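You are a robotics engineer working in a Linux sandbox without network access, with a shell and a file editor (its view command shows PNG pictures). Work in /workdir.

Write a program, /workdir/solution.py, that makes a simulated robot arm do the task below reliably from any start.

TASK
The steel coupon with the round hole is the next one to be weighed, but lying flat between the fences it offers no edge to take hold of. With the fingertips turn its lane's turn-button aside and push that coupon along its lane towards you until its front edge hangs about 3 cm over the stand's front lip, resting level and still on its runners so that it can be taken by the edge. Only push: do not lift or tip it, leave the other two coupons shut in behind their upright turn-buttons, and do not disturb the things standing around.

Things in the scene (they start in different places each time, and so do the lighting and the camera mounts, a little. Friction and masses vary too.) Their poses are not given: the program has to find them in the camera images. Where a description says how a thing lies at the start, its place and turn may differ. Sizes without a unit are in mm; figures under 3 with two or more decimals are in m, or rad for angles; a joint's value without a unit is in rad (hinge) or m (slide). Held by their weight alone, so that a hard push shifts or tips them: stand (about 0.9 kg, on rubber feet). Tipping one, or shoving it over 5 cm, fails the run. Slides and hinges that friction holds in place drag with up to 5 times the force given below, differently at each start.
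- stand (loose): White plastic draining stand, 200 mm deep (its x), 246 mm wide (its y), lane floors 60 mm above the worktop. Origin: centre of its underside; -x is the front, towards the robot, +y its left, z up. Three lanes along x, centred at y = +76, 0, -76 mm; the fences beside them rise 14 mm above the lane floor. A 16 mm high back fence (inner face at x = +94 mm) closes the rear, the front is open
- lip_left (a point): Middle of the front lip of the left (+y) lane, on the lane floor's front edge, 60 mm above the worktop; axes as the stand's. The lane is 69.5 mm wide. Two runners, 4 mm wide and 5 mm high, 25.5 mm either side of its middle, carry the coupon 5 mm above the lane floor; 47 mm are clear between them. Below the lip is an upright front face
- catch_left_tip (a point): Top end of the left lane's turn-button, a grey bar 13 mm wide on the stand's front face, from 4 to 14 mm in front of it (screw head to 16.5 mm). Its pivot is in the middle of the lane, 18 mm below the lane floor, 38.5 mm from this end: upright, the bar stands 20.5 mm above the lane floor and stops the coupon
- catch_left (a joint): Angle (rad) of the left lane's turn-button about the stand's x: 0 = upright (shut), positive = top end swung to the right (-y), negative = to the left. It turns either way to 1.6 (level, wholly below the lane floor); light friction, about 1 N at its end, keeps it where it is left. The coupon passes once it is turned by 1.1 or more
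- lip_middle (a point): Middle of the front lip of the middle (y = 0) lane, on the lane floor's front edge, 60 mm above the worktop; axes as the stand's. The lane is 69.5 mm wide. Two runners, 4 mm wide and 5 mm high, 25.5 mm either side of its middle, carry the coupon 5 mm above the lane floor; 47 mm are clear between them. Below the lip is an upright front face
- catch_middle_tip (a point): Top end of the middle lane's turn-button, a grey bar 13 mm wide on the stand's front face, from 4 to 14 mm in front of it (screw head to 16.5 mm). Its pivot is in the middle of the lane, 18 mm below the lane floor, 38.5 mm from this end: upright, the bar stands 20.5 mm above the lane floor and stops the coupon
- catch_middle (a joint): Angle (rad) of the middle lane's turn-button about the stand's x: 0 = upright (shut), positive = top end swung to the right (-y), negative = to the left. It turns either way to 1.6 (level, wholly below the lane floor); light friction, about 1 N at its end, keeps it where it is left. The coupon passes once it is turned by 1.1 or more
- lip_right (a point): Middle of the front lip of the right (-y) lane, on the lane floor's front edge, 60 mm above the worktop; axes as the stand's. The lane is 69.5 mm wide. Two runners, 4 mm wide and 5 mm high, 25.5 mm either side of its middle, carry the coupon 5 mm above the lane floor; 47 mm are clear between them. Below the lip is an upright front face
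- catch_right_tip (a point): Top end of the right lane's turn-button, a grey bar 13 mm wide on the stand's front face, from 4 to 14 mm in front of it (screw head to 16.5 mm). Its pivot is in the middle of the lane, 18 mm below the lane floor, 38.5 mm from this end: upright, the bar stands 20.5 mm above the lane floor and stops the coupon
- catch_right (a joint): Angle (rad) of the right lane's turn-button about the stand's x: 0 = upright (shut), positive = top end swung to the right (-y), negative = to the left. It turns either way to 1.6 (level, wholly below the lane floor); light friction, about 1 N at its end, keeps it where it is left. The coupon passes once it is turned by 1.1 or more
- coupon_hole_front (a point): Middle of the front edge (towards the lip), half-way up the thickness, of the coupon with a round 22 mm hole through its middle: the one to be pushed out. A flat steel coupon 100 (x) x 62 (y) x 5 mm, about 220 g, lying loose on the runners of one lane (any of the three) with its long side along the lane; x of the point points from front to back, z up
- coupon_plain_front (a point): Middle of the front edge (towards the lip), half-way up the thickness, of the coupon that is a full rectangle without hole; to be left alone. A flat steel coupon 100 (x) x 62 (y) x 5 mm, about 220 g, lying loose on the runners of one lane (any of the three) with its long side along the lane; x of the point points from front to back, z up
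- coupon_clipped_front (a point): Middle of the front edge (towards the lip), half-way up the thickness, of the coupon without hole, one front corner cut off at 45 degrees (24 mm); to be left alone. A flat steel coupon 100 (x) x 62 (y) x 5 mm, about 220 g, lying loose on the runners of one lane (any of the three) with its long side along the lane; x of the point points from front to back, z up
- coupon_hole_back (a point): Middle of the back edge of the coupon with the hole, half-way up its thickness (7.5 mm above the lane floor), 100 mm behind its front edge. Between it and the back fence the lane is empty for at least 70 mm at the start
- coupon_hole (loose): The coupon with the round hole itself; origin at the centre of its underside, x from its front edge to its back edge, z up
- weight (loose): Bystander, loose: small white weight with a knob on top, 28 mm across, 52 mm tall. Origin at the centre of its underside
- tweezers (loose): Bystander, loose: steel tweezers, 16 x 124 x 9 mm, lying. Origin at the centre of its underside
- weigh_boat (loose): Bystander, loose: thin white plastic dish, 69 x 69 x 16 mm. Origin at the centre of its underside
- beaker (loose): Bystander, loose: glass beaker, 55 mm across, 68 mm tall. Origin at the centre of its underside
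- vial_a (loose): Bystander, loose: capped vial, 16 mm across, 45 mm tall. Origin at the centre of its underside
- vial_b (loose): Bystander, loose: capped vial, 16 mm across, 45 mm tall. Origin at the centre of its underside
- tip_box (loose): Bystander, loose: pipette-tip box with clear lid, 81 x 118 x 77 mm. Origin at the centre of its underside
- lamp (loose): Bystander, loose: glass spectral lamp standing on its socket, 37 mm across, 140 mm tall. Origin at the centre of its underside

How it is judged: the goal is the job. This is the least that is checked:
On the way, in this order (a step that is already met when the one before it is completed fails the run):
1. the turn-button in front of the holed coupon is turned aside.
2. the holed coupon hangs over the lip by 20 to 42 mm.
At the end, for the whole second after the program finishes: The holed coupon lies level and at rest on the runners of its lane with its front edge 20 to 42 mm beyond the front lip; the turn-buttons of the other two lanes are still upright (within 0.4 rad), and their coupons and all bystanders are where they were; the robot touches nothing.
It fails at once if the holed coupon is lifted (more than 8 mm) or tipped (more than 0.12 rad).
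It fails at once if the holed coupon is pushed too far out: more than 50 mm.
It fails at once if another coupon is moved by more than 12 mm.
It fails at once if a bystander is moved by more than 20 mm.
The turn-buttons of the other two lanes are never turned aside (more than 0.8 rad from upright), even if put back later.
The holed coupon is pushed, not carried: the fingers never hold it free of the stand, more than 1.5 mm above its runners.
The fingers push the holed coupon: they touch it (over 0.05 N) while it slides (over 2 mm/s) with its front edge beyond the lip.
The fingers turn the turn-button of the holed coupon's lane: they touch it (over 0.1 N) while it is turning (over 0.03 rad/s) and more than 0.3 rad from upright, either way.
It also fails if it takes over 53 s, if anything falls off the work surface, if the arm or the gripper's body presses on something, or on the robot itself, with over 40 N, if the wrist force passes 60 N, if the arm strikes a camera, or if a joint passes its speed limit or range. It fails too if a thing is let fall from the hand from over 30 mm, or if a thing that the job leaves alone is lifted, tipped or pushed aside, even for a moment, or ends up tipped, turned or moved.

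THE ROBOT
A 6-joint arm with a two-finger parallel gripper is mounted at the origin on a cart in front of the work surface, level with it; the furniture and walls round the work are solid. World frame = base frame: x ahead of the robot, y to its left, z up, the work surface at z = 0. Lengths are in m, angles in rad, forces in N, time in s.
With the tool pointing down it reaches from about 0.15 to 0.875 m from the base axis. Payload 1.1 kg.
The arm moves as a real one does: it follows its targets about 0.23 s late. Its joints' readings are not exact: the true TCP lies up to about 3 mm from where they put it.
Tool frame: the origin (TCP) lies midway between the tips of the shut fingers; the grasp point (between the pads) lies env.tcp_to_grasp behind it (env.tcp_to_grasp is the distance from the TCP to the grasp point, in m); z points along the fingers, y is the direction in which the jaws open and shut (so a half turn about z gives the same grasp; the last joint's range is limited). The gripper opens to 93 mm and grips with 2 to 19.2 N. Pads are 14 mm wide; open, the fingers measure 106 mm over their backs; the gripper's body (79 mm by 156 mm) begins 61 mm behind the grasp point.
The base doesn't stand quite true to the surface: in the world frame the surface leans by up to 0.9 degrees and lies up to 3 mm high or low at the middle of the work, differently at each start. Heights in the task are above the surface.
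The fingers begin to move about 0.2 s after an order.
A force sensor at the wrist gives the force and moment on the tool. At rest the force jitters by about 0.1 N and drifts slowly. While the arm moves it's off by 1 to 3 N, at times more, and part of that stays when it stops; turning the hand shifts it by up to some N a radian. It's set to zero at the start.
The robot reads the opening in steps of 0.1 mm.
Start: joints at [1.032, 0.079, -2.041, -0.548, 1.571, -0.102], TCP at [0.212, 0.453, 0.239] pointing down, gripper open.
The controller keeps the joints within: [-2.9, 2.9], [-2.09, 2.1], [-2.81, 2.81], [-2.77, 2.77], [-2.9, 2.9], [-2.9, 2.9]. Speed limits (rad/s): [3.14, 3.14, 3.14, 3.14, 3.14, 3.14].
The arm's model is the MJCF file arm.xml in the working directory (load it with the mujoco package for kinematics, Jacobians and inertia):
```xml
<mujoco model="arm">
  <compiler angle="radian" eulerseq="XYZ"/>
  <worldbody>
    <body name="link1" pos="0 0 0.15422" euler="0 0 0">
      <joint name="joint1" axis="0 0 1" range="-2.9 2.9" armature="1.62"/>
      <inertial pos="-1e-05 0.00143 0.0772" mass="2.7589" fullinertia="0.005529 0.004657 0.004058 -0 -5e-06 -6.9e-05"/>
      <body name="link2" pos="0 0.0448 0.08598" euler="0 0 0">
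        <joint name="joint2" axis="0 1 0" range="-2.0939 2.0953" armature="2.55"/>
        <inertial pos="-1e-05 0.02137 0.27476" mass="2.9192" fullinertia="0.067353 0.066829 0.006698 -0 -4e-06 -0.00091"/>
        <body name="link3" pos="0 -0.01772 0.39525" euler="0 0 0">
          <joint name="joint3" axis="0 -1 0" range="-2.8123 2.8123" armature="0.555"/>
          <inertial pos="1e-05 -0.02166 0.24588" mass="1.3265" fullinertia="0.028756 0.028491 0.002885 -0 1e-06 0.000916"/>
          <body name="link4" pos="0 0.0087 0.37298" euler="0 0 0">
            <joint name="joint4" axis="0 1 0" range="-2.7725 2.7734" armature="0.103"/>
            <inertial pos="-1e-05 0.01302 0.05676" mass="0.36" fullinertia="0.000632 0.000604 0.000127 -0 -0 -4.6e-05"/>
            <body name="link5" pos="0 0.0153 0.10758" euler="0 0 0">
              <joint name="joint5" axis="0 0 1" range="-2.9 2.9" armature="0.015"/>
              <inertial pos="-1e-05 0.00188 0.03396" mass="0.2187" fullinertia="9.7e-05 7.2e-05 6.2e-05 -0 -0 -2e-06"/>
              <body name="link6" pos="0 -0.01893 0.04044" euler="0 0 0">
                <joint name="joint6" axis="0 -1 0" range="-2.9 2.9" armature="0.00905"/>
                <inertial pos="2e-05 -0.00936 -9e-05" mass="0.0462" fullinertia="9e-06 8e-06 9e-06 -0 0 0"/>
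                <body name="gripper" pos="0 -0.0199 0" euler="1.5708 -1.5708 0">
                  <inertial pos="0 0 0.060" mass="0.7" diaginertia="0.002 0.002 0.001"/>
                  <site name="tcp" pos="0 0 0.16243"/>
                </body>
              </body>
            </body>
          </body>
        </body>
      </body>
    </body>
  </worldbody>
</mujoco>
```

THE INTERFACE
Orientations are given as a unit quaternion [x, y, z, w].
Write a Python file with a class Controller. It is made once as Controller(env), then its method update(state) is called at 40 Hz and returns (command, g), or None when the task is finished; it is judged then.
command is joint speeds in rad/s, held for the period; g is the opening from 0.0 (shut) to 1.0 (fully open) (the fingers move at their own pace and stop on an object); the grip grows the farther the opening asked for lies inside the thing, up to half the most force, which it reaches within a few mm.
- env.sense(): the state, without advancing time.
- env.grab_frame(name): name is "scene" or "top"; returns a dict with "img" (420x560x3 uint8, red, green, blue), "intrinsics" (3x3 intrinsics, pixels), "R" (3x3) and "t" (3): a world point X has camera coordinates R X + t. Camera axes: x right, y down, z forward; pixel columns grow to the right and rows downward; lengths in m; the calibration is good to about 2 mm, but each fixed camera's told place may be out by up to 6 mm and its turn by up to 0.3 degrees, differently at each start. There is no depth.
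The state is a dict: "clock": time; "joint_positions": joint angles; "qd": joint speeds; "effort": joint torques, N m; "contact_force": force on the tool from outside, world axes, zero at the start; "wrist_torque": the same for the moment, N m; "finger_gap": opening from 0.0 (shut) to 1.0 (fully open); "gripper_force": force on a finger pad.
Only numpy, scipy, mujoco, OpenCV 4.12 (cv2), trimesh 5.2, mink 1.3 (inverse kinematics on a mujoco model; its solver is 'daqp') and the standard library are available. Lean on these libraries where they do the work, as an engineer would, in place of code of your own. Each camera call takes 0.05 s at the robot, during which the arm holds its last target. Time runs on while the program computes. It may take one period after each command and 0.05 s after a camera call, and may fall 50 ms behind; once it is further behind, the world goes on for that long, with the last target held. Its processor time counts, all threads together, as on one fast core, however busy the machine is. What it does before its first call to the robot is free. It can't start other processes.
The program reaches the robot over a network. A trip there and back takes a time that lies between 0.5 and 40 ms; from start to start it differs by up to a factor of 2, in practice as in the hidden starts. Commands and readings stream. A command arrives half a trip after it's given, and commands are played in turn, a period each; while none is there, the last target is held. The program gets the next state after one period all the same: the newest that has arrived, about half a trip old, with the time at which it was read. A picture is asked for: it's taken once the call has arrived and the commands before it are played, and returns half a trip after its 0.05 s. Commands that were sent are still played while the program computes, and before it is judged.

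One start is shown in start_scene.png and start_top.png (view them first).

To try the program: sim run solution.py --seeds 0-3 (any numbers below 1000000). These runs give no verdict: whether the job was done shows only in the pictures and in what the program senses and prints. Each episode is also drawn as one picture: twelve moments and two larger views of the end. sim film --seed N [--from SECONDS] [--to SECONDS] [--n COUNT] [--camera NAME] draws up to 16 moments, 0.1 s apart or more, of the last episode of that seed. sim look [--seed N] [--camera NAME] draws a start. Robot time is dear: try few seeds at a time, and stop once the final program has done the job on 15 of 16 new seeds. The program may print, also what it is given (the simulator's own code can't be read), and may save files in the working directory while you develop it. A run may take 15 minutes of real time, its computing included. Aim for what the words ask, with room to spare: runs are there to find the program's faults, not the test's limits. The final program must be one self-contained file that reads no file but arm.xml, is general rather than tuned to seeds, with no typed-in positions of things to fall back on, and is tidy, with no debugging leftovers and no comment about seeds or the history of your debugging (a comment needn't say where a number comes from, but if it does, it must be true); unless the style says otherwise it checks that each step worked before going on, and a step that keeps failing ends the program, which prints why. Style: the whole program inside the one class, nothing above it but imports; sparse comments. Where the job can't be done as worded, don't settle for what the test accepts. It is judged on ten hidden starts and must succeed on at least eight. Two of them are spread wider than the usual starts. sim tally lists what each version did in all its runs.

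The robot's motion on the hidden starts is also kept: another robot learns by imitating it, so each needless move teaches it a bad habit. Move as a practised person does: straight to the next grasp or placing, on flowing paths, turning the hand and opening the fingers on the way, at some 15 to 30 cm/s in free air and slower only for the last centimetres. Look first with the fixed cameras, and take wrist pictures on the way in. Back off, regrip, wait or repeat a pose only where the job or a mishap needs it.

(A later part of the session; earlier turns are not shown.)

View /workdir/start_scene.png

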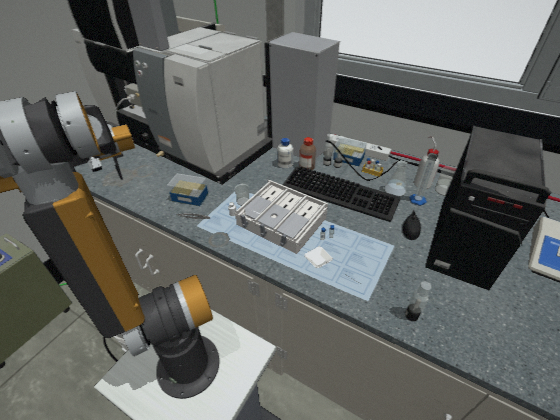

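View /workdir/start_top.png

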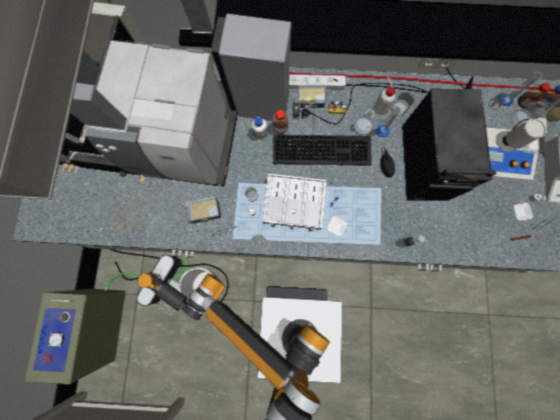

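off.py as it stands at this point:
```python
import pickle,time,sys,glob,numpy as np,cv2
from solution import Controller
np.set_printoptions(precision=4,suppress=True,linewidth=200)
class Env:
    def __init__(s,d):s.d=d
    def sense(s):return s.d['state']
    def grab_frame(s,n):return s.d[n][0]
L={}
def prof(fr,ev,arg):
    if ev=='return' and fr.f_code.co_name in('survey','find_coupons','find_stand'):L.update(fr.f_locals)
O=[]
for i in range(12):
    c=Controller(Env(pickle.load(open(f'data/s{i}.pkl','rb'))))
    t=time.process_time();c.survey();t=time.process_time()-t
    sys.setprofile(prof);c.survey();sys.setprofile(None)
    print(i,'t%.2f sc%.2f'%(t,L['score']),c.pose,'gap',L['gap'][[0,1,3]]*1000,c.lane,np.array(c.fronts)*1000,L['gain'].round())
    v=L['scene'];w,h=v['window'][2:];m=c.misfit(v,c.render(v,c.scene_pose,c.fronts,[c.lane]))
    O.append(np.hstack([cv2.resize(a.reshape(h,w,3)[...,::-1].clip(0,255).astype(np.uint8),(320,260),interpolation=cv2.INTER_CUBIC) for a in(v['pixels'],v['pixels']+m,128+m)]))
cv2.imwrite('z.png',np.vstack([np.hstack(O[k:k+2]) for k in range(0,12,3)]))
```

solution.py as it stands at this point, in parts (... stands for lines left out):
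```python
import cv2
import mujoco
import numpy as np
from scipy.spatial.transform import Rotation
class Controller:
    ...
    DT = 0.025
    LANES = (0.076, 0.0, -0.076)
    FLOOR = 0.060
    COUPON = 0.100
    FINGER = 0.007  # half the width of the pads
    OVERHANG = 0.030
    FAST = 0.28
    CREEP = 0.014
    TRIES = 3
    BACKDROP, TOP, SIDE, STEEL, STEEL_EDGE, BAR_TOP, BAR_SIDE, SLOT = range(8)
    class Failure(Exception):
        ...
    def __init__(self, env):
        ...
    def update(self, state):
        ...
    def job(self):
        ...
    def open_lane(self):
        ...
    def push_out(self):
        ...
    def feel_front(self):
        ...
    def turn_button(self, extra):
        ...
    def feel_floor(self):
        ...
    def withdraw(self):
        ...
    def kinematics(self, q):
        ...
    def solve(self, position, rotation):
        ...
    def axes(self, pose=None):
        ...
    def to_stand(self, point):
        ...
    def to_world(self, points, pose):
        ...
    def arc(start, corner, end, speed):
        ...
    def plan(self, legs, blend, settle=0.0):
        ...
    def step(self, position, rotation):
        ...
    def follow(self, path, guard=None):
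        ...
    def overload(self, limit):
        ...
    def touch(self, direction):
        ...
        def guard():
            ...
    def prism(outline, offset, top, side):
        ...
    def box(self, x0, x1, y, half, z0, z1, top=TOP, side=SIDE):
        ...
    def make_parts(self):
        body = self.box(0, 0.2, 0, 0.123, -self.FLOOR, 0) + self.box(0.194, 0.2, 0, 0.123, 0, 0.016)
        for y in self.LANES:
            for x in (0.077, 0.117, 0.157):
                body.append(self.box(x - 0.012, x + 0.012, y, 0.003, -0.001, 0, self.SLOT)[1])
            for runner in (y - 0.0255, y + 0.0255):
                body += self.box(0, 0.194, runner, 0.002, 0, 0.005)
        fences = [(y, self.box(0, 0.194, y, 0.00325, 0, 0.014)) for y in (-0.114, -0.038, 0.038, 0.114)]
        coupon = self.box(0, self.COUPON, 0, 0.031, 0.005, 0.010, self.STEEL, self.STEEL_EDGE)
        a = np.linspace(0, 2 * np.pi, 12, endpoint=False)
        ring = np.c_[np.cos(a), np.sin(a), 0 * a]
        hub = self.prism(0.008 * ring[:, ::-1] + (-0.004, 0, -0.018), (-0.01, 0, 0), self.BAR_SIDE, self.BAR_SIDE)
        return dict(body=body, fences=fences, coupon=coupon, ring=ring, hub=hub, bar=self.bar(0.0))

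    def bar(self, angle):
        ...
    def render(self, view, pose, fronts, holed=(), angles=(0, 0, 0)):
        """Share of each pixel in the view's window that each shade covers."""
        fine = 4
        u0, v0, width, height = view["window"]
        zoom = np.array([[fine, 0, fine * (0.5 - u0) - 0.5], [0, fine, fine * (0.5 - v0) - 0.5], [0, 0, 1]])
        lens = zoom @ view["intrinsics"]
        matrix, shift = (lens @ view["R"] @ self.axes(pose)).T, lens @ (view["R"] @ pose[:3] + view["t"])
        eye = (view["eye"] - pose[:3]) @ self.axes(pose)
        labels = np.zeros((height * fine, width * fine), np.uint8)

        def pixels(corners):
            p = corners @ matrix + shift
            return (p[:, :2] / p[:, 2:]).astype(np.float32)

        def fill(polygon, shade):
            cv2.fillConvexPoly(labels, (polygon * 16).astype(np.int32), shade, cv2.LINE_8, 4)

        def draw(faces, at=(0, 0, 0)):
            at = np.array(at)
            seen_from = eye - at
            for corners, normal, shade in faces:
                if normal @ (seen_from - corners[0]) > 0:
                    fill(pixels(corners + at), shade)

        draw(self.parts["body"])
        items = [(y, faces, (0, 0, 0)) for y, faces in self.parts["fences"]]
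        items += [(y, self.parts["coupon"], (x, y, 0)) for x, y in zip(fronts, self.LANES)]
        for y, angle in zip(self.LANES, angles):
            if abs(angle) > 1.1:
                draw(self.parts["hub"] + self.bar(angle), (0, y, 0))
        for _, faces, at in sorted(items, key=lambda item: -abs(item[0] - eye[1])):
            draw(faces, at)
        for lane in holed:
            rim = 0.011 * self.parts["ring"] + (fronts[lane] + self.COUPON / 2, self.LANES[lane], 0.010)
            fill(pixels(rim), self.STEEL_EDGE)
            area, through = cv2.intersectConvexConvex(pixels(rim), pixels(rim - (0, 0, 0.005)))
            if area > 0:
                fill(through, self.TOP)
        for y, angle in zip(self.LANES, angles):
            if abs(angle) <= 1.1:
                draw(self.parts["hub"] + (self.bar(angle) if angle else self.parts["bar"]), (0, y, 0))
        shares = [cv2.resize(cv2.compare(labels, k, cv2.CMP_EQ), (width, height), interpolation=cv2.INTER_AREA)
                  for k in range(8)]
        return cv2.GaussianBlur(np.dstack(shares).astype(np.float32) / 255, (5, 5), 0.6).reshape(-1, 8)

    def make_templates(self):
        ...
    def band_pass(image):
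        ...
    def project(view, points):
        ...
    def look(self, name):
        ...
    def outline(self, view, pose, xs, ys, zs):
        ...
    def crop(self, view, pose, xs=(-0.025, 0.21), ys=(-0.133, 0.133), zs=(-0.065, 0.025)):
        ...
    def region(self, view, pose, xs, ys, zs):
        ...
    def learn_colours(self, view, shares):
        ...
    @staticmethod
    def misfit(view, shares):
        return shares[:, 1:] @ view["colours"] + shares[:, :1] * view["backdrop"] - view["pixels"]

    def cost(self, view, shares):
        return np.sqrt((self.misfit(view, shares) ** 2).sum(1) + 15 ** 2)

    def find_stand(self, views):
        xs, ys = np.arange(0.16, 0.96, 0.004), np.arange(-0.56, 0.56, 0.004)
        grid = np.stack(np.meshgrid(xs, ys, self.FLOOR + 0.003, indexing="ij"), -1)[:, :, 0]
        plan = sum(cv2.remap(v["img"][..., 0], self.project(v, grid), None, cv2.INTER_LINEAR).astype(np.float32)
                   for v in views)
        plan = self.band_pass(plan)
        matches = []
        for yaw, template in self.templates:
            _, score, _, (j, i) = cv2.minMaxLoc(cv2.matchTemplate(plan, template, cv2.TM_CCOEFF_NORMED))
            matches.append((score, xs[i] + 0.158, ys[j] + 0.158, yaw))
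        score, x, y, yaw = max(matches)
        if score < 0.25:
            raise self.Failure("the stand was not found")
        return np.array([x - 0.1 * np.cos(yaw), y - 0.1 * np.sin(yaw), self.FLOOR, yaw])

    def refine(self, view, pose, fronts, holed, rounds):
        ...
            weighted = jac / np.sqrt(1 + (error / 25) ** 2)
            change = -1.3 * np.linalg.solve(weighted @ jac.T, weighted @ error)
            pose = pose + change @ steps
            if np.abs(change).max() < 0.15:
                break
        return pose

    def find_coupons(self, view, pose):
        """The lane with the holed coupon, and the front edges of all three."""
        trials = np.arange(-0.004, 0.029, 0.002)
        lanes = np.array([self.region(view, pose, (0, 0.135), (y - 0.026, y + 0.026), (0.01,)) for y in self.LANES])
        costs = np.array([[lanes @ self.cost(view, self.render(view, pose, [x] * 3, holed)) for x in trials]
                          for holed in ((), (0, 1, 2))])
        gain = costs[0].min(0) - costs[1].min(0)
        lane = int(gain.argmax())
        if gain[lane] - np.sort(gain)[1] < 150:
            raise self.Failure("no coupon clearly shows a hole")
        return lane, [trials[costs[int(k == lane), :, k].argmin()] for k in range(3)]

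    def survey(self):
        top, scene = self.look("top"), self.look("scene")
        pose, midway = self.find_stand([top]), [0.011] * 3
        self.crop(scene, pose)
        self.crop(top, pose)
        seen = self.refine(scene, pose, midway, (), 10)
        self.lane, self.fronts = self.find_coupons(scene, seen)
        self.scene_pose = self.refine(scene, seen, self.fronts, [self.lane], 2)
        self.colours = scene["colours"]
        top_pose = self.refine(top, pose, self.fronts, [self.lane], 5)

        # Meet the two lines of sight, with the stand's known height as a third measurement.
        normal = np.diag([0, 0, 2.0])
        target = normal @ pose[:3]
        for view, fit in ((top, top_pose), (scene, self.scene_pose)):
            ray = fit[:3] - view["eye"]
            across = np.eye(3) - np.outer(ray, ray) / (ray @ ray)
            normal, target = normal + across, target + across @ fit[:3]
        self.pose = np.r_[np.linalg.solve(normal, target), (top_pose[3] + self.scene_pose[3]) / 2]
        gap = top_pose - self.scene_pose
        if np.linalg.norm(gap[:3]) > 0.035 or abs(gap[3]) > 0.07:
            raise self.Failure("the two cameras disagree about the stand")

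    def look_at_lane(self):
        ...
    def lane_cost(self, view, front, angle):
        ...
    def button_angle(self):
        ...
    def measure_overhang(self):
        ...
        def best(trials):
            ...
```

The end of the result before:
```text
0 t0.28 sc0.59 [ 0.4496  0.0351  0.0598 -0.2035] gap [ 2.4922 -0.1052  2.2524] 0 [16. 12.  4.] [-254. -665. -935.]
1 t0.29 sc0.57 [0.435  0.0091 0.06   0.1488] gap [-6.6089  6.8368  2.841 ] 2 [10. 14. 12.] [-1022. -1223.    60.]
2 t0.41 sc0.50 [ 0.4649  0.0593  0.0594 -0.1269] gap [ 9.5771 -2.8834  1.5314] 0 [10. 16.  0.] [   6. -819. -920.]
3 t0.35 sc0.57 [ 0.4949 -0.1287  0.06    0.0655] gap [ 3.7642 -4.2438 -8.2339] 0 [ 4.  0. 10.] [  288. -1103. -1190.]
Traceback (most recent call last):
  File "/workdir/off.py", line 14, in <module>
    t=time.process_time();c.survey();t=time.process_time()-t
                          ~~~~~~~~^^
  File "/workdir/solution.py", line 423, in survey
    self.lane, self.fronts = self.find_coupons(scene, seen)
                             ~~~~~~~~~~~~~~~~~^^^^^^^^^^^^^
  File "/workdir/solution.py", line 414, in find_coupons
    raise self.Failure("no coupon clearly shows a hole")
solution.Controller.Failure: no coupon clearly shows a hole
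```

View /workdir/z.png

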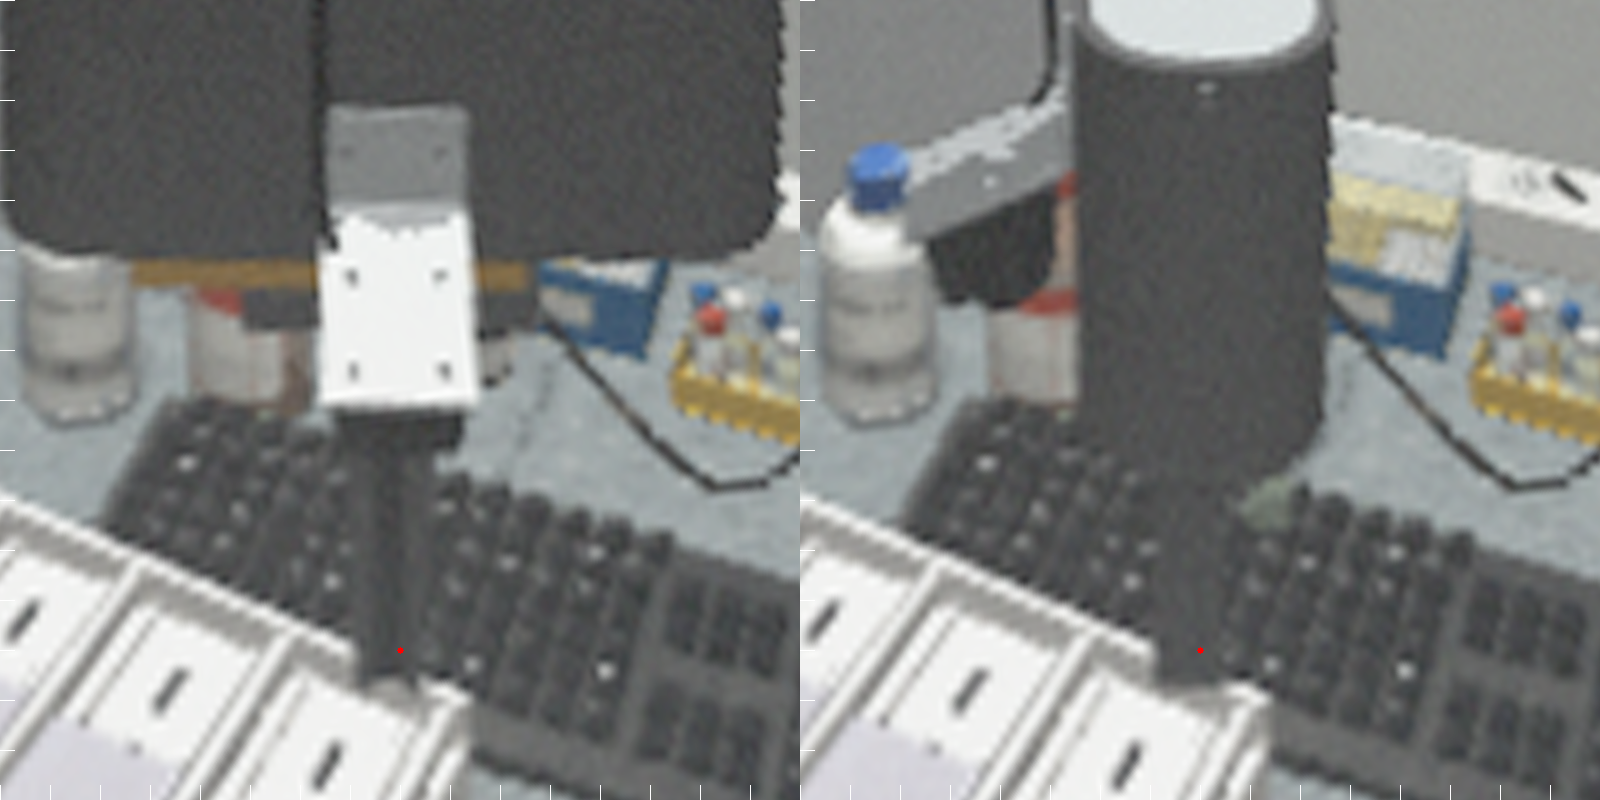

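```bash
cd /workdir; python - <<'E'
s=open('solution.py').read()
a=s.index('    def find_coupons');b=s.index('        self.colours = scene')
s=s[:a]+'''    def find_hole(self, view, pose):
        """The lane whose coupon shows the dark wall of a hole in its middle."""
        grid = np.mgrid[0.032:0.09:0.001, -0.016:0.0165:0.001, 0.01:0.011:1].T[0]
        darkness = []
        for y in self.LANES:
            at = self.project(view, self.to_world(grid + (0, y, 0), pose))
            patch = cv2.remap(view["img"], at, None, cv2.INTER_LINEAR).mean(2)
            darkness.append(1 - np.percentile(patch, 2) / np.median(patch))
        second, first = sorted(darkness)[1:]
        if first < 1.3 * second:
            raise self.Failure("no coupon clearly shows a hole")
        return int(np.argmax(darkness))

    def find_fronts(self, view, pose):
        trials = np.arange(-0.004, 0.029, 0.002)
        lanes = np.array([self.region(view, pose, (0, 0.135), (y - 0.026, y + 0.026), (0.01,)) for y in self.LANES])
        view["colours"][self.STEEL_EDGE - 1] = 0.8 * view["colours"][self.SIDE - 1]
        costs = [lanes @ self.cost(view, self.render(view, pose, [x] * 3, [self.lane])) for x in trials]
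        return list(trials[np.argmin(costs, 0)])

    def survey(self):
        top, scene = self.look("top"), self.look("scene")
        pose = self.find_stand(top)
        self.crop(scene, pose)
        self.crop(top, pose)
        seen = self.refine(scene, pose, [0.011] * 3, (), 12)
        self.lane = self.find_hole(scene, seen)
        self.fronts = self.find_fronts(scene, seen)
        self.scene_pose = self.refine(scene, seen, self.fronts, [self.lane], 2)
'''+s[b:]
s=s.replace('def find_stand(self, views)','def find_stand(self, view)')
a=s.index('        plan = sum(cv2');b=s.index('        matches = []')
s=s[:a]+'''        red = cv2.remap(view["img"][..., 0], self.project(view, grid), None, cv2.INTER_LINEAR)
        plan = self.band_pass(red.astype(np.float32))
'''+s[b:]
s=s.replace('''        draw(self.parts["body"])
''','''        draw(self.parts["body"])
        bare = labels.copy()
''').replace('''                fill(through, self.TOP)
''','''                fill(through, 255)
                np.copyto(labels, bare, where=labels == 255)
''')
open('solution.py','w').write(s)
E
sed -i "s/find_coupons/find_hole/; s/L\['gain'\].round()/np.round(L['darkness'],2)/" off.py; python off.py
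```

View /workdir/z.png

```text
0 t0.23 sc0.59 [ 0.4497  0.0352  0.0598 -0.2042] gap [ 2.477  -0.2121  2.7354] 0 [16. 12.  4.] [0.4  0.03 0.02]
1 t0.26 sc0.57 [0.4349 0.0091 0.06   0.1482] gap [-6.4897  6.7958  3.5357] 2 [10. 14. 14.] [0.04 0.02 0.6 ]
2 t0.34 sc0.50 [ 0.4649  0.0593  0.0594 -0.1272] gap [ 9.5076 -2.8841  1.1899] 0 [10. 16.  0.] [0.44 0.03 0.02]
3 t0.31 sc0.57 [ 0.4949 -0.1287  0.06    0.0655] gap [ 3.724  -4.3007 -7.8184] 0 [ 4.  0. 10.] [0.47 0.03 0.02]
4 t0.27 sc0.62 [ 0.4778  0.0612  0.0605 -0.0654] gap [ -3.5311  -1.6263 -10.1419] 0 [20. 18.  4.] [0.51 0.01 0.02]
5 t0.21 sc0.62 [0.4465 0.0479 0.06   0.0239] gap [ -1.3429   0.9482 -12.0908] 2 [12. 14. 18.] [0.01 0.02 0.61]
6 t0.31 sc0.67 [ 0.4794 -0.0494  0.0612 -0.0474] gap [-5.4624 -7.9031  1.7633] 1 [22. 14.  2.] [0.03 0.54 0.02]
7 t0.25 sc0.63 [ 0.4829  0.0631  0.0593 -0.1413] gap [6.3563 0.6664 3.6728] 0 [20.  2. 12.] [0.55 0.01 0.02]
8 t0.26 sc0.63 [ 0.4674  0.1193  0.0609 -0.1249] gap [-7.3698 -2.1636  0.2235] 2 [16. 14. 16.] [0.02 0.02 0.49]
9 t0.28 sc0.62 [0.4416 0.0038 0.0596 0.1083] gap [ 6.8493 -2.8039 -0.8458] 0 [14.  2.  2.] [0.62 0.02 0.02]
10 t0.21 sc0.55 [ 0.5009 -0.0557  0.0607  0.1167] gap [-5.4775 -1.7467 -3.2792] 2 [ 8. 20. 20.] [0.02 0.02 0.46]
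11 t0.29 sc0.59 [ 0.4519 -0.0835  0.0595 -0.1893] gap [  1.6542   4.242  -10.477 ] 2 [ 2. 18. 14.] [0.02 0.02 0.67]
```

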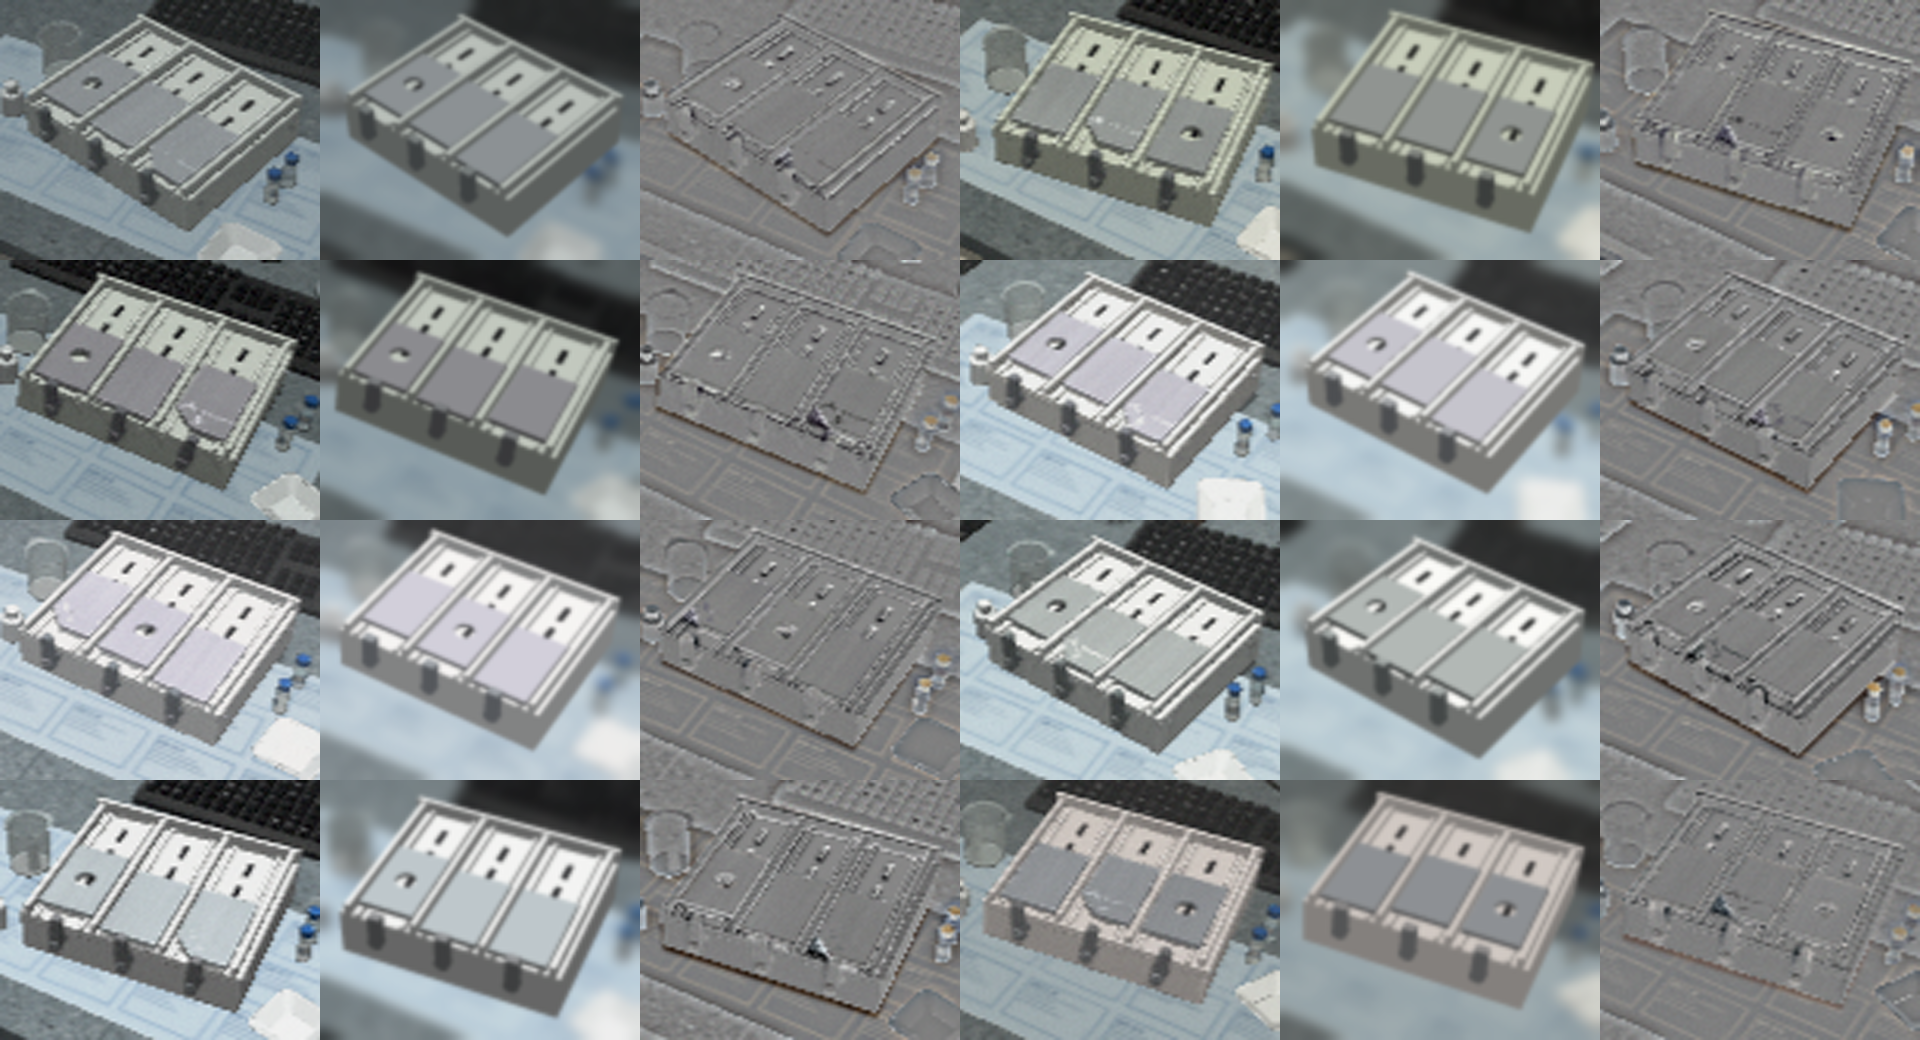

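```bash
cd /workdir; sed -i 's/0.123, -self.FLOOR, 0)/0.123, 0.003 - self.FLOOR, 0)/; s/if first < 1.3 \* second:/if first - second < 0.1:/' solution.py
cat > tail.txt <<'E'

import pickle,time
Base=Controller
class Controller(Base):
    def __init__(s,env):
        s.log=[];s.views=[];s.ph='';super().__init__(env)
    def look(s,n):
        v=super().look(n);s.views.append(v);return v
    def follow(s,path,guard=None):
        import sys
        s.ph=sys._getframe(1).f_code.co_name
        if not hasattr(s,'p0'):s.p0=s.pose.copy();print('pose',s.pose.round(3),'lane',s.lane,np.round(s.fronts,3));s.f0=list(s.fronts)
        r=yield from super().follow(path,guard)
        if r is not None:print(s.ph,round(s.state['clock'],2),(r*1000).round(1))
        return r
    def button_angle(s):
        a=super().button_angle();print('angle',a);return a
    def update(s,st):
        r=super().update(st)
        if hasattr(s,'p0'):
            A=s.axes();o=[0,s.LANES[s.lane],0]
            s.log.append((s.ph,st['clock'],(s.kinematics(s.q)[0]-s.p0[:3])@A-o,(s.kinematics(st['joint_positions'])[0]-s.p0[:3])@A-o,st['contact_force']@A))
        if r is None:
            s.look('top')
            n='data/r_%d_%d.pkl'%(round(s.p0[0]*1000),round(s.p0[1]*1000));print(n)
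            pickle.dump(dict(log=s.log,views=s.views,lane=s.lane,sp=s.scene_pose,f0=s.f0,state=st),open(n,'wb'))
        return r
E
cat > lg.py <<'E'
import pickle,sys,numpy as np
np.set_printoptions(precision=1,suppress=True,floatmode='fixed')
for ph,t,c,p,f in pickle.load(open(sys.argv[1],'rb'))['log'][70::int(sys.argv[2])]:print(ph[:10],'%.2f'%t,c*1000,p*1000,f)
E
cat solution.py tail.txt > dbg.py; sim run dbg.py --seeds 0-1; python lg.py data/r_450*.pkl 3
```

```text
seed 0: ran (18.54 s, 0.21 s of it while the program computed)
  peaks (forces smoothed over 0.04 s; joint_speed as a share of its limit): {'wrist_N': 16.93, 'joint_speed': 0.21}
  printed:
    pose [ 0.45   0.035  0.06  -0.203] lane 0 [0.016 0.012 0.004]
    feel_front 3.41 [ -9.6 107.2  -4.8]
    turn_button 3.48 [ -6.9 107.2  -4.9]
    feel_floor 5.61 [134.6  76.2   4.2]
    angle 0.0
    feel_front 8.49 [ -6.6 107.2  -4.9]
    turn_button 8.54 [ -7.  107.2  -5. ]
    feel_floor 10.99 [135.   76.3  -0. ]
    angle 0.0
    feel_front 13.84 [ -7.  107.1  -4.9]
    turn_button 13.89 [ -7.  107.2  -5. ]
    feel_floor 16.34 [135.   76.3   0. ]
    angle 0.0
    Stopped: the turn-button will not turn aside
    data/r_450_35.pkl
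seed 1: ran (19.58 s, 0.25 s of it while the program computed)
  peaks (forces smoothed over 0.04 s; joint_speed as a share of its limit): {'wrist_N': 19.6, 'joint_speed': 0.25}
  printed:
    pose [0.435 0.009 0.06  0.149] lane 2 [0.01  0.014 0.014]
    feel_front 4.38 [ -3.9 -45.1  -5. ]
    turn_button 4.4 [ -7.  -45.1  -5. ]
    feel_floor 6.78 [132.8 -76.3   0.7]
    angle 0.0
    feel_front 9.62 [ -7.  -45.1  -4.9]
    turn_button 9.65 [ -7.  -45.1  -4.9]
    feel_floor 12.07 [132.9 -76.3   0. ]
    angle 0.0
    feel_front 14.93 [ -7.  -45.1  -4.9]
    turn_button 14.95 [ -7.  -45.1  -4.9]
    feel_floor 17.38 [132.9 -76.3  -0. ]
    angle 0.0
    Stopped: the turn-button will not turn aside
    data/r_435_9.pkl
seed 0 drawn, picture: /workdir/pics/film_15_0.png
seed 1 drawn, picture: /workdir/pics/film_15_1.png
2 run
feel_front 2.06 [-26.4  31.9  23.9] [-53.0  54.7  68.7] [ 1.5 -0.6  0.3]
feel_front 2.13 [-24.2  31.1  14.2] [-43.0  46.0  55.4] [ 0.5 -0.7  0.9]
feel_front 2.21 [-22.9  31.0   6.6] [-35.4  39.7  42.3] [-0.8 -1.6 -0.0]
feel_front 2.28 [-21.7  31.0   0.6] [-30.3  35.6  30.5] [2.0 0.8 0.4]
feel_front 2.36 [-20.6  31.0  -3.2] [-26.9  33.2  20.4] [ 0.5 -0.7 -0.8]
feel_front 2.43 [-19.5  31.0  -4.7] [-24.5  31.9  12.2] [ 1.6 -0.4 -1.2]
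feel_front 2.51 [-18.4  31.0  -5.0] [-22.7  31.2   5.9] [ 0.6 -1.7 -1.2]
feel_front 2.58 [-17.4  31.0  -5.0] [-21.2  31.1   1.5] [ 1.0 -0.8 -0.0]
feel_front 2.66 [-16.3  31.0  -5.0] [-19.9  31.1  -1.1] [ 1.3 -0.7 -0.3]
feel_front 2.73 [-15.3  31.0  -5.0] [-18.6  31.2  -2.6] [ 1.3 -0.4 -1.0]
feel_front 2.81 [-14.2  31.0  -5.0] [-17.4  31.2  -3.4] [ 1.2 -0.8 -0.3]
feel_front 2.88 [-13.2  31.0  -5.0] [-16.3  31.2  -3.8] [ 1.2 -1.3 -0.0]
feel_front 2.96 [-12.1  31.0  -5.0] [-15.1  31.3  -4.0] [ 1.1 -0.7  0.2]
feel_front 3.03 [-11.1  31.0  -5.0] [-14.0  31.3  -4.1] [ 1.5 -1.0  0.2]
feel_front 3.11 [-10.0  31.0  -5.0] [-13.0  31.2  -4.4] [ 1.6 -0.1 -0.3]
feel_front 3.18 [-9.0 31.0 -5.0] [-12.0  31.2  -4.5] [ 1.2 -1.1 -0.5]
feel_front 3.26 [-7.9 31.0 -5.0] [-11.0  31.2  -4.6] [ 1.4 -0.7  0.1]
feel_front 3.33 [-6.9 31.0 -5.0] [-10.0  31.1  -4.6] [ 1.2 -1.0 -0.3]
turn_butto 3.41 [-9.7 31.2 -4.8] [-9.6 31.2 -4.8] [-6.9 -2.4  7.9]
feel_floor 3.48 [-9.6 31.2 -4.8] [-9.6 31.2 -4.9] [-8.7 -2.4 10.1]
feel_floor 3.56 [-9.6 31.2 -3.0] [-9.6 31.2 -4.9] [-8.3 -2.5  9.8]
feel_floor 3.63 [-9.6 31.2  3.9] [-9.5 31.3 -4.9] [-8.3 -2.4  9.3]
feel_floor 3.71 [-9.4 31.2 15.2] [-9.8 31.0 -4.6] [ 0.5 -1.0 -0.8]
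feel_floor 3.78 [-7.2 30.7 27.7] [-10.0  30.8  -1.8] [ 1.2 -1.3 -0.1]
feel_floor 3.86 [ 0.2 29.1 38.5] [-9.7 30.9  5.1] [ 1.2 -0.7 -0.7]
feel_floor 3.93 [12.3 26.4 45.6] [-9.2 30.7 13.8] [-3.3 -0.2 -4.4]
feel_floor 4.01 [26.4 23.3 49.2] [-5.6 29.9 23.4] [ 0.0  0.3 -0.4]
feel_floor 4.08 [40.9 20.1 51.0] [ 3.7 29.2 33.9] [ 1.7 -1.9  0.6]
feel_floor 4.16 [55.5 16.8 51.8] [14.1 27.1 41.0] [ 1.7 -3.0 -0.6]
feel_floor 4.23 [70.1 13.6 51.7] [26.3 24.5 46.7] [ 1.1 -2.1  0.9]
feel_floor 4.31 [84.7 10.3 50.8] [39.6 21.7 50.2] [ 1.0 -0.6 -0.5]
feel_floor 4.38 [99.2  7.1 48.8] [53.4 18.5 51.8] [-1.2 -0.0 -0.3]
feel_floor 4.46 [113.0   4.1  44.6] [67.5 15.3 52.3] [ 2.0  0.2 -1.0]
feel_floor 4.53 [124.2   1.6  37.0] [81.8 12.1 51.8] [ 1.6  0.6 -0.7]
feel_floor 4.61 [130.0   0.3  27.4] [96.0  9.0 49.7] [ 1.5 -0.3  0.4]
feel_floor 4.68 [131.3   0.0  19.7] [108.7   6.1  45.3] [ 1.4 -3.2  1.0]
feel_floor 4.76 [131.4  -0.0  14.2] [118.0   3.6  38.5] [ 1.4 -2.0  0.4]
feel_floor 4.83 [131.4  -0.0  10.8] [124.1   2.0  30.9] [ 1.7 -1.1 -0.7]
feel_floor 4.91 [131.4   0.0   9.3] [127.5   1.0  23.9] [ 2.2 -1.1  0.0]
feel_floor 4.98 [131.4   0.0   8.3] [129.1   0.6  18.3] [ 2.0 -1.0  0.2]
feel_floor 5.06 [131.4   0.0   7.2] [130.1   0.4  14.4] [ 1.4 -1.5 -0.6]
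feel_floor 5.13 [131.4   0.0   6.2] [130.8   0.4  11.9] [ 0.4 -1.4 -0.9]
feel_floor 5.21 [131.4  -0.0   5.1] [131.2   0.3  10.1] [ 1.2 -1.6 -0.2]
feel_floor 5.28 [131.4  -0.0   4.1] [131.4   0.3   8.7] [ 1.5 -1.2 -0.2]
feel_floor 5.36 [131.4   0.0   3.0] [131.5   0.2   7.3] [ 1.0 -0.7  0.2]
feel_floor 5.43 [131.4   0.0   2.0] [131.6   0.2   6.1] [ 1.1 -1.0 -0.1]
feel_floor 5.51 [131.4   0.0   0.9] [131.7   0.2   5.0] [ 1.1 -1.3  0.1]
feel_floor 5.58 [131.9   0.2   4.2] [131.9   0.2   4.2] [-5.5 -2.8  9.6]
feel_front 5.72 [131.9   0.2   4.5] [132.0   0.2   4.2] [-9.7 -3.9 12.8]
feel_front 5.79 [131.9   0.2   6.3] [132.0   0.2   4.2] [-8.7 -3.9 13.3]
feel_front 5.87 [131.9   0.2  11.3] [131.9   0.2   4.2] [-5.7 -2.9  8.9]
feel_front 5.94 [131.9   0.2  19.8] [131.8   0.2   4.5] [ 1.5 -0.8 -0.2]
feel_front 6.02 [131.9   0.2  30.5] [131.4   0.1   6.3] [ 1.0 -0.6 -0.4]
feel_front 6.09 [131.8   0.2  41.7] [131.4   0.1  11.5] [ 1.5 -0.2 -0.9]
feel_front 6.17 [129.8   0.6  51.8] [131.8   0.2  19.8] [ 0.7 -1.5  0.3]
feel_front 6.24 [122.8   1.9  59.1] [132.1   0.2  29.7] [ 0.3 -1.5  0.1]
feel_front 6.32 [109.1   4.4  62.7] [131.5   0.1  39.9] [-0.0 -2.2  0.5]
feel_front 6.39 [90.5  7.9 63.3] [129.0   0.6  49.7] [ 1.8 -1.3 -0.0]
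feel_front 6.47 [70.0 11.7 62.4] [121.3   2.0  56.6] [ 1.0 -1.9  0.1]
feel_front 6.54 [49.4 15.5 60.8] [108.6   4.3  60.5] [ 0.7 -2.7  0.1]
feel_front 6.62 [29.0 19.3 58.2] [92.8  7.5 62.3] [ 1.1 -0.7  0.0]
feel_front 6.69 [ 9.1 23.2 53.9] [74.8 11.1 62.7] [ 4.3 -0.3  0.9]
feel_front 6.77 [-8.3 26.6 46.8] [55.8 15.0 61.7] [ 1.5 -1.6 -0.6]
feel_front 6.84 [-20.3  29.2  37.1] [36.5 19.0 59.2] [ 2.4 -1.5  1.4]
feel_front 6.92 [-25.8  30.5  26.8] [18.3 22.7 54.6] [-0.9 -0.9  1.6]
feel_front 6.99 [-26.5  31.0  17.8] [ 2.8 25.9 47.9] [ 1.2 -1.1  0.8]
feel_front 7.07 [-25.5  31.0  10.4] [-8.3 28.3 40.5] [ 0.2 -1.0  0.9]
feel_front 7.14 [-24.3  31.0   4.5] [-15.1  29.7  32.3] [ 0.3 -0.2  1.7]
feel_front 7.22 [-23.1  31.0   0.9] [-18.7  30.5  24.1] [ 0.4 -0.0 -0.3]
feel_front 7.29 [-22.0  31.0  -0.5] [-20.3  30.8  16.8] [ 0.5 -1.4 -0.6]
feel_front 7.37 [-21.0  31.0  -0.8] [-20.8  30.9  10.8] [ 1.5 -0.6  0.1]
feel_front 7.44 [-19.9  31.0  -0.8] [-21.0  30.9   6.1] [ 0.6 -0.3 -0.7]
feel_front 7.52 [-18.9  31.0  -0.8] [-21.1  30.8   3.1] [ 1.5 -0.6 -0.1]
feel_front 7.59 [-17.8  31.0  -0.8] [-21.2  30.8   1.1] [ 1.2 -0.7 -0.4]
feel_front 7.67 [-16.8  31.0  -0.8] [-20.4  31.1   0.3] [ 1.0 -0.6 -0.6]
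feel_front 7.74 [-15.7  31.0  -0.8] [-19.4  31.5   0.0] [ 1.0 -0.4 -0.2]
feel_front 7.82 [-14.7  31.0  -0.8] [-18.1  31.6  -0.1] [ 1.3 -0.3 -0.3]
feel_front 7.89 [-13.6  31.0  -0.8] [-16.9  31.6  -0.1] [ 1.5 -0.4  0.3]
feel_front 7.97 [-12.6  31.0  -0.8] [-15.8  31.4  -0.2] [ 1.1 -0.9 -0.0]
feel_front 8.04 [-11.5  31.0  -0.8] [-14.7  31.3  -0.3] [ 1.0 -0.7 -0.2]
feel_front 8.12 [-10.5  31.0  -0.8] [-13.7  31.2  -0.4] [ 0.9 -0.6  0.1]
feel_front 8.19 [-9.4 31.0 -0.8] [-12.6  31.2  -0.5] [ 1.0 -0.5  0.1]
feel_front 8.27 [-8.4 31.0 -0.8] [-11.5  31.1  -0.5] [ 1.1 -0.9 -0.1]
feel_front 8.34 [-7.3 31.0 -0.8] [-10.5  31.1  -0.5] [ 0.8 -1.3  0.7]
feel_front 8.42 [-6.3 31.0 -0.8] [-9.4 31.1 -0.5] [ 0.7 -1.1  0.3]
turn_butto 8.49 [-9.3 31.1 -0.7] [-9.2 31.2 -0.7] [-6.3 -2.4  7.2]
feel_floor 8.57 [-9.2 31.2 -0.5] [-9.2 31.2 -0.8] [-9.2 -3.4 10.8]
feel_floor 8.64 [-9.2 31.2  2.7] [-9.2 31.2 -0.8] [-9.3 -3.4 10.8]
feel_floor 8.72 [-9.2 31.2 11.5] [-9.2 31.2 -0.8] [-7.5 -2.8  9.1]
feel_floor 8.79 [-8.7 31.1 23.5] [-9.4 30.8  0.0] [ 1.7 -0.8 -0.6]
feel_floor 8.87 [-5.1 30.3 35.7] [-9.6 30.7  4.1] [ 0.5 -1.0 -1.6]
feel_floor 8.94 [ 4.1 28.3 45.5] [-9.3 30.9 12.0] [-1.5 -1.9 -2.0]
feel_floor 9.02 [17.1 25.4 51.3] [-8.0 30.4 21.1] [ 0.1 -1.4 -0.2]
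feel_floor 9.09 [31.4 22.2 54.2] [-1.5 30.1 32.1] [-0.0 -2.2  1.0]
feel_floor 9.17 [45.9 19.0 55.6] [ 7.2 28.6 40.8] [ 1.3 -1.1 -0.2]
feel_floor 9.24 [60.6 15.8 56.0] [18.1 26.3 47.2] [ 0.8 -0.5 -0.7]
feel_floor 9.32 [75.2 12.5 55.7] [30.8 23.6 52.3] [ 1.1 -0.8 -0.3]
feel_floor 9.39 [89.8  9.3 54.5] [44.3 20.7 55.0] [-0.3 -1.7  1.0]
feel_floor 9.47 [104.1   6.1  52.0] [58.2 17.5 56.3] [ 1.5 -1.8  0.5]
feel_floor 9.54 [117.5   3.2  46.8] [72.4 14.3 56.4] [ 1.5 -0.8 -1.6]
feel_floor 9.62 [127.2   1.0  38.1] [86.8 11.1 55.4] [ 3.2 -0.5  1.0]
feel_floor 9.69 [131.2   0.1  28.9] [100.6   8.1  52.7] [ 2.1 -1.2  0.2]
feel_floor 9.77 [131.8   0.0  21.9] [112.4   5.3  47.5] [ 1.2 -0.3  0.4]
feel_floor 9.84 [131.8  -0.0  17.1] [120.7   3.0  40.2] [ 1.4 -0.5  0.8]
feel_floor 9.92 [131.8  -0.0  14.4] [125.8   1.6  32.7] [ 1.1 -0.4 -0.8]
feel_floor 9.99 [131.8   0.0  13.2] [128.5   0.9  26.1] [ 0.1  0.1 -1.1]
feel_floor 10.07 [131.8  -0.0  12.2] [129.9   0.5  21.0] [ 1.3 -0.1 -0.9]
feel_floor 10.14 [131.8  -0.0  11.1] [130.7   0.4  17.7] [ 1.5 -0.1 -0.7]
feel_floor 10.22 [131.8  -0.0  10.1] [131.3   0.4  15.5] [ 0.6 -0.9 -0.2]
feel_floor 10.29 [131.8  -0.0   9.0] [131.7   0.3  13.9] [ 1.3 -1.3  0.1]
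feel_floor 10.37 [131.8   0.0   8.0] [131.8   0.3  12.5] [ 1.2 -1.4 -0.1]
feel_floor 10.44 [131.8   0.0   6.9] [132.0   0.2  11.2] [ 0.9 -0.3  0.1]
feel_floor 10.52 [131.8  -0.0   5.9] [132.1   0.2  10.0] [ 1.1 -0.9  0.0]
feel_floor 10.59 [131.8   0.0   4.8] [132.2   0.2   8.9] [ 1.2 -0.7  0.3]
feel_floor 10.67 [131.8  -0.0   3.8] [132.3   0.2   7.8] [ 1.7 -1.1  0.6]
feel_floor 10.74 [131.8   0.0   2.7] [132.4   0.2   6.8] [ 1.5 -1.2  0.4]
feel_floor 10.82 [131.8   0.0   1.7] [132.5   0.2   5.8] [ 1.0 -1.4  0.2]
feel_floor 10.89 [131.8   0.0   0.6] [132.6   0.2   4.8] [ 1.3 -1.0  0.3]
feel_floor 10.97 [132.8   0.3   4.2] [132.8   0.3   4.2] [-6.0 -2.7  9.8]
feel_front 11.09 [132.8   0.3   4.5] [132.8   0.3   4.2] [-8.8 -3.5 13.1]
feel_front 11.17 [132.8   0.3   6.3] [132.8   0.3   4.2] [-7.8 -3.2 13.4]
feel_front 11.24 [132.8   0.3  11.3] [132.7   0.3   4.2] [-4.7 -2.3  9.0]
feel_front 11.32 [132.8   0.3  19.8] [132.5   0.2   4.5] [ 1.3 -1.0  0.2]
feel_front 11.39 [132.8   0.3  30.5] [131.6  -0.0   5.8] [ 0.9 -1.1 -0.8]
feel_front 11.47 [132.6   0.3  41.6] [131.7  -0.0  11.0] [ 1.1 -1.4 -2.1]
feel_front 11.54 [130.6   0.7  51.8] [132.3   0.1  19.4] [ 1.6 -1.9 -1.7]
feel_front 11.62 [123.6   2.0  59.1] [132.7   0.3  29.5] [ 0.7 -1.8  0.1]
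feel_front 11.69 [110.0   4.5  62.7] [132.2   0.1  39.8] [ 1.2 -2.6  0.7]
feel_front 11.77 [91.3  7.9 63.3] [129.7   0.6  49.6] [ 1.8 -2.0  0.5]
feel_front 11.84 [70.9 11.7 62.4] [122.1   2.0  56.5] [ 1.6 -2.2  0.6]
feel_front 11.92 [50.3 15.5 60.8] [109.4   4.3  60.3] [ 3.4 -1.1  1.2]
feel_front 11.99 [29.8 19.3 58.3] [93.5  7.5 62.2] [ 1.8 -1.1 -0.2]
feel_front 12.07 [ 9.9 23.1 54.0] [75.6 11.1 62.6] [ 1.9 -1.0 -0.4]
feel_front 12.14 [-7.6 26.6 46.9] [56.5 15.0 61.6] [ 2.5 -1.3 -0.7]
feel_front 12.22 [-19.7  29.1  37.3] [37.3 18.9 59.1] [ 1.7 -2.0  1.2]
feel_front 12.29 [-25.3  30.5  27.0] [19.0 22.7 54.7] [ 1.0 -0.2 -0.5]
feel_front 12.37 [-26.1  31.0  18.0] [ 3.5 25.8 48.0] [ 0.5  0.1 -1.2]
feel_front 12.44 [-25.1  31.0  10.5] [-7.8 28.2 40.6] [-0.7 -0.3  1.0]
feel_front 12.52 [-23.9  31.0   4.6] [-14.7  29.7  32.4] [ 0.1  0.6 -0.3]
feel_front 12.59 [-22.7  31.0   0.9] [-18.4  30.4  24.2] [ 0.5 -0.1 -0.1]
feel_front 12.67 [-21.7  31.0  -0.5] [-19.9  30.7  16.9] [ 0.4 -1.5 -0.5]
feel_front 12.74 [-20.6  31.0  -0.8] [-20.5  30.8  10.8] [ 0.9 -1.2  0.5]
feel_front 12.82 [-19.6  31.0  -0.8] [-20.7  30.8   6.2] [ 0.9 -1.2 -0.5]
feel_front 12.89 [-18.5  31.0  -0.8] [-20.8  30.8   3.1] [ 0.9 -1.3 -0.2]
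feel_front 12.97 [-17.5  31.0  -0.8] [-20.9  30.7   1.1] [ 1.5 -1.3  0.5]
feel_front 13.04 [-16.4  31.0  -0.8] [-20.1  31.1   0.3] [ 1.6 -1.2  0.3]
feel_front 13.12 [-15.4  31.0  -0.8] [-19.0  31.5   0.0] [ 0.9 -0.6  0.2]
feel_front 13.19 [-14.3  31.0  -0.8] [-17.8  31.6  -0.1] [ 1.1 -0.7  0.2]
feel_front 13.27 [-13.3  31.0  -0.8] [-16.5  31.6  -0.1] [ 0.6 -0.8 -0.3]
feel_front 13.34 [-12.2  31.0  -0.8] [-15.4  31.4  -0.2] [ 1.0 -1.1  0.0]
feel_front 13.42 [-11.2  31.0  -0.8] [-14.4  31.3  -0.3] [ 0.8 -0.6  0.1]
feel_front 13.49 [-10.1  31.0  -0.8] [-13.3  31.2  -0.4] [ 0.2 -0.8 -0.2]
feel_front 13.57 [-9.1 31.0 -0.8] [-12.2  31.2  -0.5] [ 0.5 -0.7 -0.2]
feel_front 13.64 [-8.0 31.0 -0.8] [-11.2  31.1  -0.5] [ 0.8 -1.2 -0.5]
feel_front 13.72 [-7.0 31.0 -0.8] [-10.1  31.1  -0.5] [ 0.8 -0.8 -0.3]
feel_front 13.79 [-5.9 31.0 -0.8] [-9.3 31.1 -0.6] [-3.2 -2.1  4.0]
turn_butto 13.87 [-9.2 31.2 -0.7] [-9.2 31.2 -0.7] [-9.6 -3.6 11.0]
feel_floor 13.94 [-9.2 31.2  0.1] [-9.2 31.2 -0.7] [-9.8 -3.5 11.6]
feel_floor 14.02 [-9.2 31.2  5.1] [-9.2 31.2 -0.7] [-9.7 -3.5 11.7]
feel_floor 14.09 [-9.2 31.2 15.4] [-9.3 31.1 -0.6] [-4.2 -1.2  4.5]
feel_floor 14.17 [-8.0 30.9 27.7] [-9.5 30.8  1.0] [ 1.0 -0.4 -0.0]
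feel_floor 14.24 [-2.6 29.7 39.4] [-9.5 30.8  6.5] [ 0.8 -1.2 -1.0]
feel_floor 14.32 [ 8.3 27.3 47.9] [-9.2 30.7 14.9] [-1.5 -0.7 -1.7]
feel_floor 14.39 [21.9 24.3 52.5] [-6.1 30.4 24.9] [ 1.2 -1.5 -0.2]
feel_floor 14.47 [36.3 21.1 54.8] [ 1.2 29.6 35.3] [ 1.3 -0.5  1.1]
feel_floor 14.54 [50.9 17.9 55.8] [10.7 27.8 43.1] [ 1.0 -1.1  0.0]
feel_floor 14.62 [65.5 14.7 56.0] [22.3 25.4 49.1] [ 0.6 -1.6 -0.1]
feel_floor 14.69 [80.2 11.4 55.4] [35.4 22.6 53.4] [ 1.0 -1.0  0.1]
feel_floor 14.77 [94.7  8.2 53.8] [49.0 19.6 55.6] [ 0.8 -0.1  1.8]
feel_floor 14.84 [108.9   5.1  50.6] [63.0 16.4 56.4] [-0.1 -0.3 -1.2]
feel_floor 14.92 [121.3   2.3  44.2] [77.3 13.2 56.2] [ 0.9 -2.1 -1.1]
feel_floor 14.99 [129.1   0.6  34.8] [91.6 10.0 54.7] [ 0.1 -1.4  0.1]
feel_floor 15.07 [131.6   0.0  26.2] [105.0   7.0  51.2] [ 0.8 -0.5  1.4]
feel_floor 15.14 [131.8  -0.0  20.0] [115.6   4.3  45.1] [-0.1 -0.8  0.1]
feel_floor 15.22 [131.8  -0.0  15.9] [122.8   2.4  37.6] [ 1.8 -0.8 -0.5]
feel_floor 15.29 [131.8   0.0  14.0] [126.9   1.3  30.3] [ 1.2 -0.4 -0.6]
feel_floor 15.37 [131.8   0.0  12.9] [129.1   0.7  24.1] [ 1.8 -1.5 -0.5]
feel_floor 15.44 [131.8   0.0  11.8] [130.2   0.5  19.7] [ 1.6 -1.0  0.1]
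feel_floor 15.52 [131.8  -0.0  10.8] [131.0   0.4  16.8] [ 0.5 -1.2 -0.0]
feel_floor 15.59 [131.8   0.0   9.7] [131.5   0.3  14.9] [ 1.6 -1.4  0.0]
feel_floor 15.67 [131.8   0.0   8.7] [131.8   0.3  13.4] [ 2.1 -0.7 -0.4]
feel_floor 15.74 [131.8   0.0   7.6] [131.9   0.2  12.0] [ 2.1 -0.6  0.3]
feel_floor 15.82 [131.8   0.0   6.6] [132.0   0.2  10.8] [ 1.3 -0.7 -0.0]
feel_floor 15.89 [131.8  -0.0   5.5] [132.1   0.2   9.6] [ 1.3 -0.7 -0.2]
feel_floor 15.97 [131.8  -0.0   4.5] [132.2   0.2   8.5] [ 1.1 -0.4 -0.2]
feel_floor 16.04 [131.8   0.0   3.4] [132.3   0.2   7.5] [ 1.5 -1.0  0.2]
feel_floor 16.12 [131.8  -0.0   2.4] [132.4   0.2   6.4] [ 1.3 -0.7  0.2]
feel_floor 16.19 [131.8  -0.0   1.3] [132.5   0.2   5.4] [ 1.5 -0.8 -0.2]
feel_floor 16.27 [131.8  -0.0   0.3] [132.6   0.2   4.4] [ 1.2 -1.3  0.5]
withdraw 16.34 [132.8   0.3   4.2] [132.8   0.3   4.2] [-7.2 -3.4 11.6]
withdraw 16.47 [133.6   0.3   4.5] [132.8   0.3   4.2] [-9.0 -3.8 13.6]
withdraw 16.54 [136.2   0.3   5.8] [132.8   0.3   4.2] [-8.2 -3.5 13.7]
withdraw 16.62 [138.4   0.3  11.2] [132.8   0.3   4.2] [-9.5 -4.0 13.0]
withdraw 16.69 [138.8   0.3  22.0] [132.9   0.3   4.2] [-9.8 -2.3  9.2]
withdraw 16.77 [138.8   0.3  34.0] [134.8   0.2   6.1] [ 0.8 -1.0 -0.6]
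withdraw 16.84 [138.8   0.3  45.6] [136.1  -0.0  11.6] [ 2.0 -0.6 -0.6]
withdraw 16.92 [138.8   0.3  52.8] [137.5   0.1  21.0] [ 1.4 -1.0 -1.4]
withdraw 16.99 [138.8   0.3  54.2] [138.6   0.3  31.9] [ 1.6 -1.3  0.1]
withdraw 17.07 [138.8   0.3  54.2] [139.2   0.4  41.4] [ 1.6 -2.1  0.4]
withdraw 17.14 [138.8   0.3  54.2] [139.5   0.5  47.7] [ 1.4 -0.1  0.8]
```

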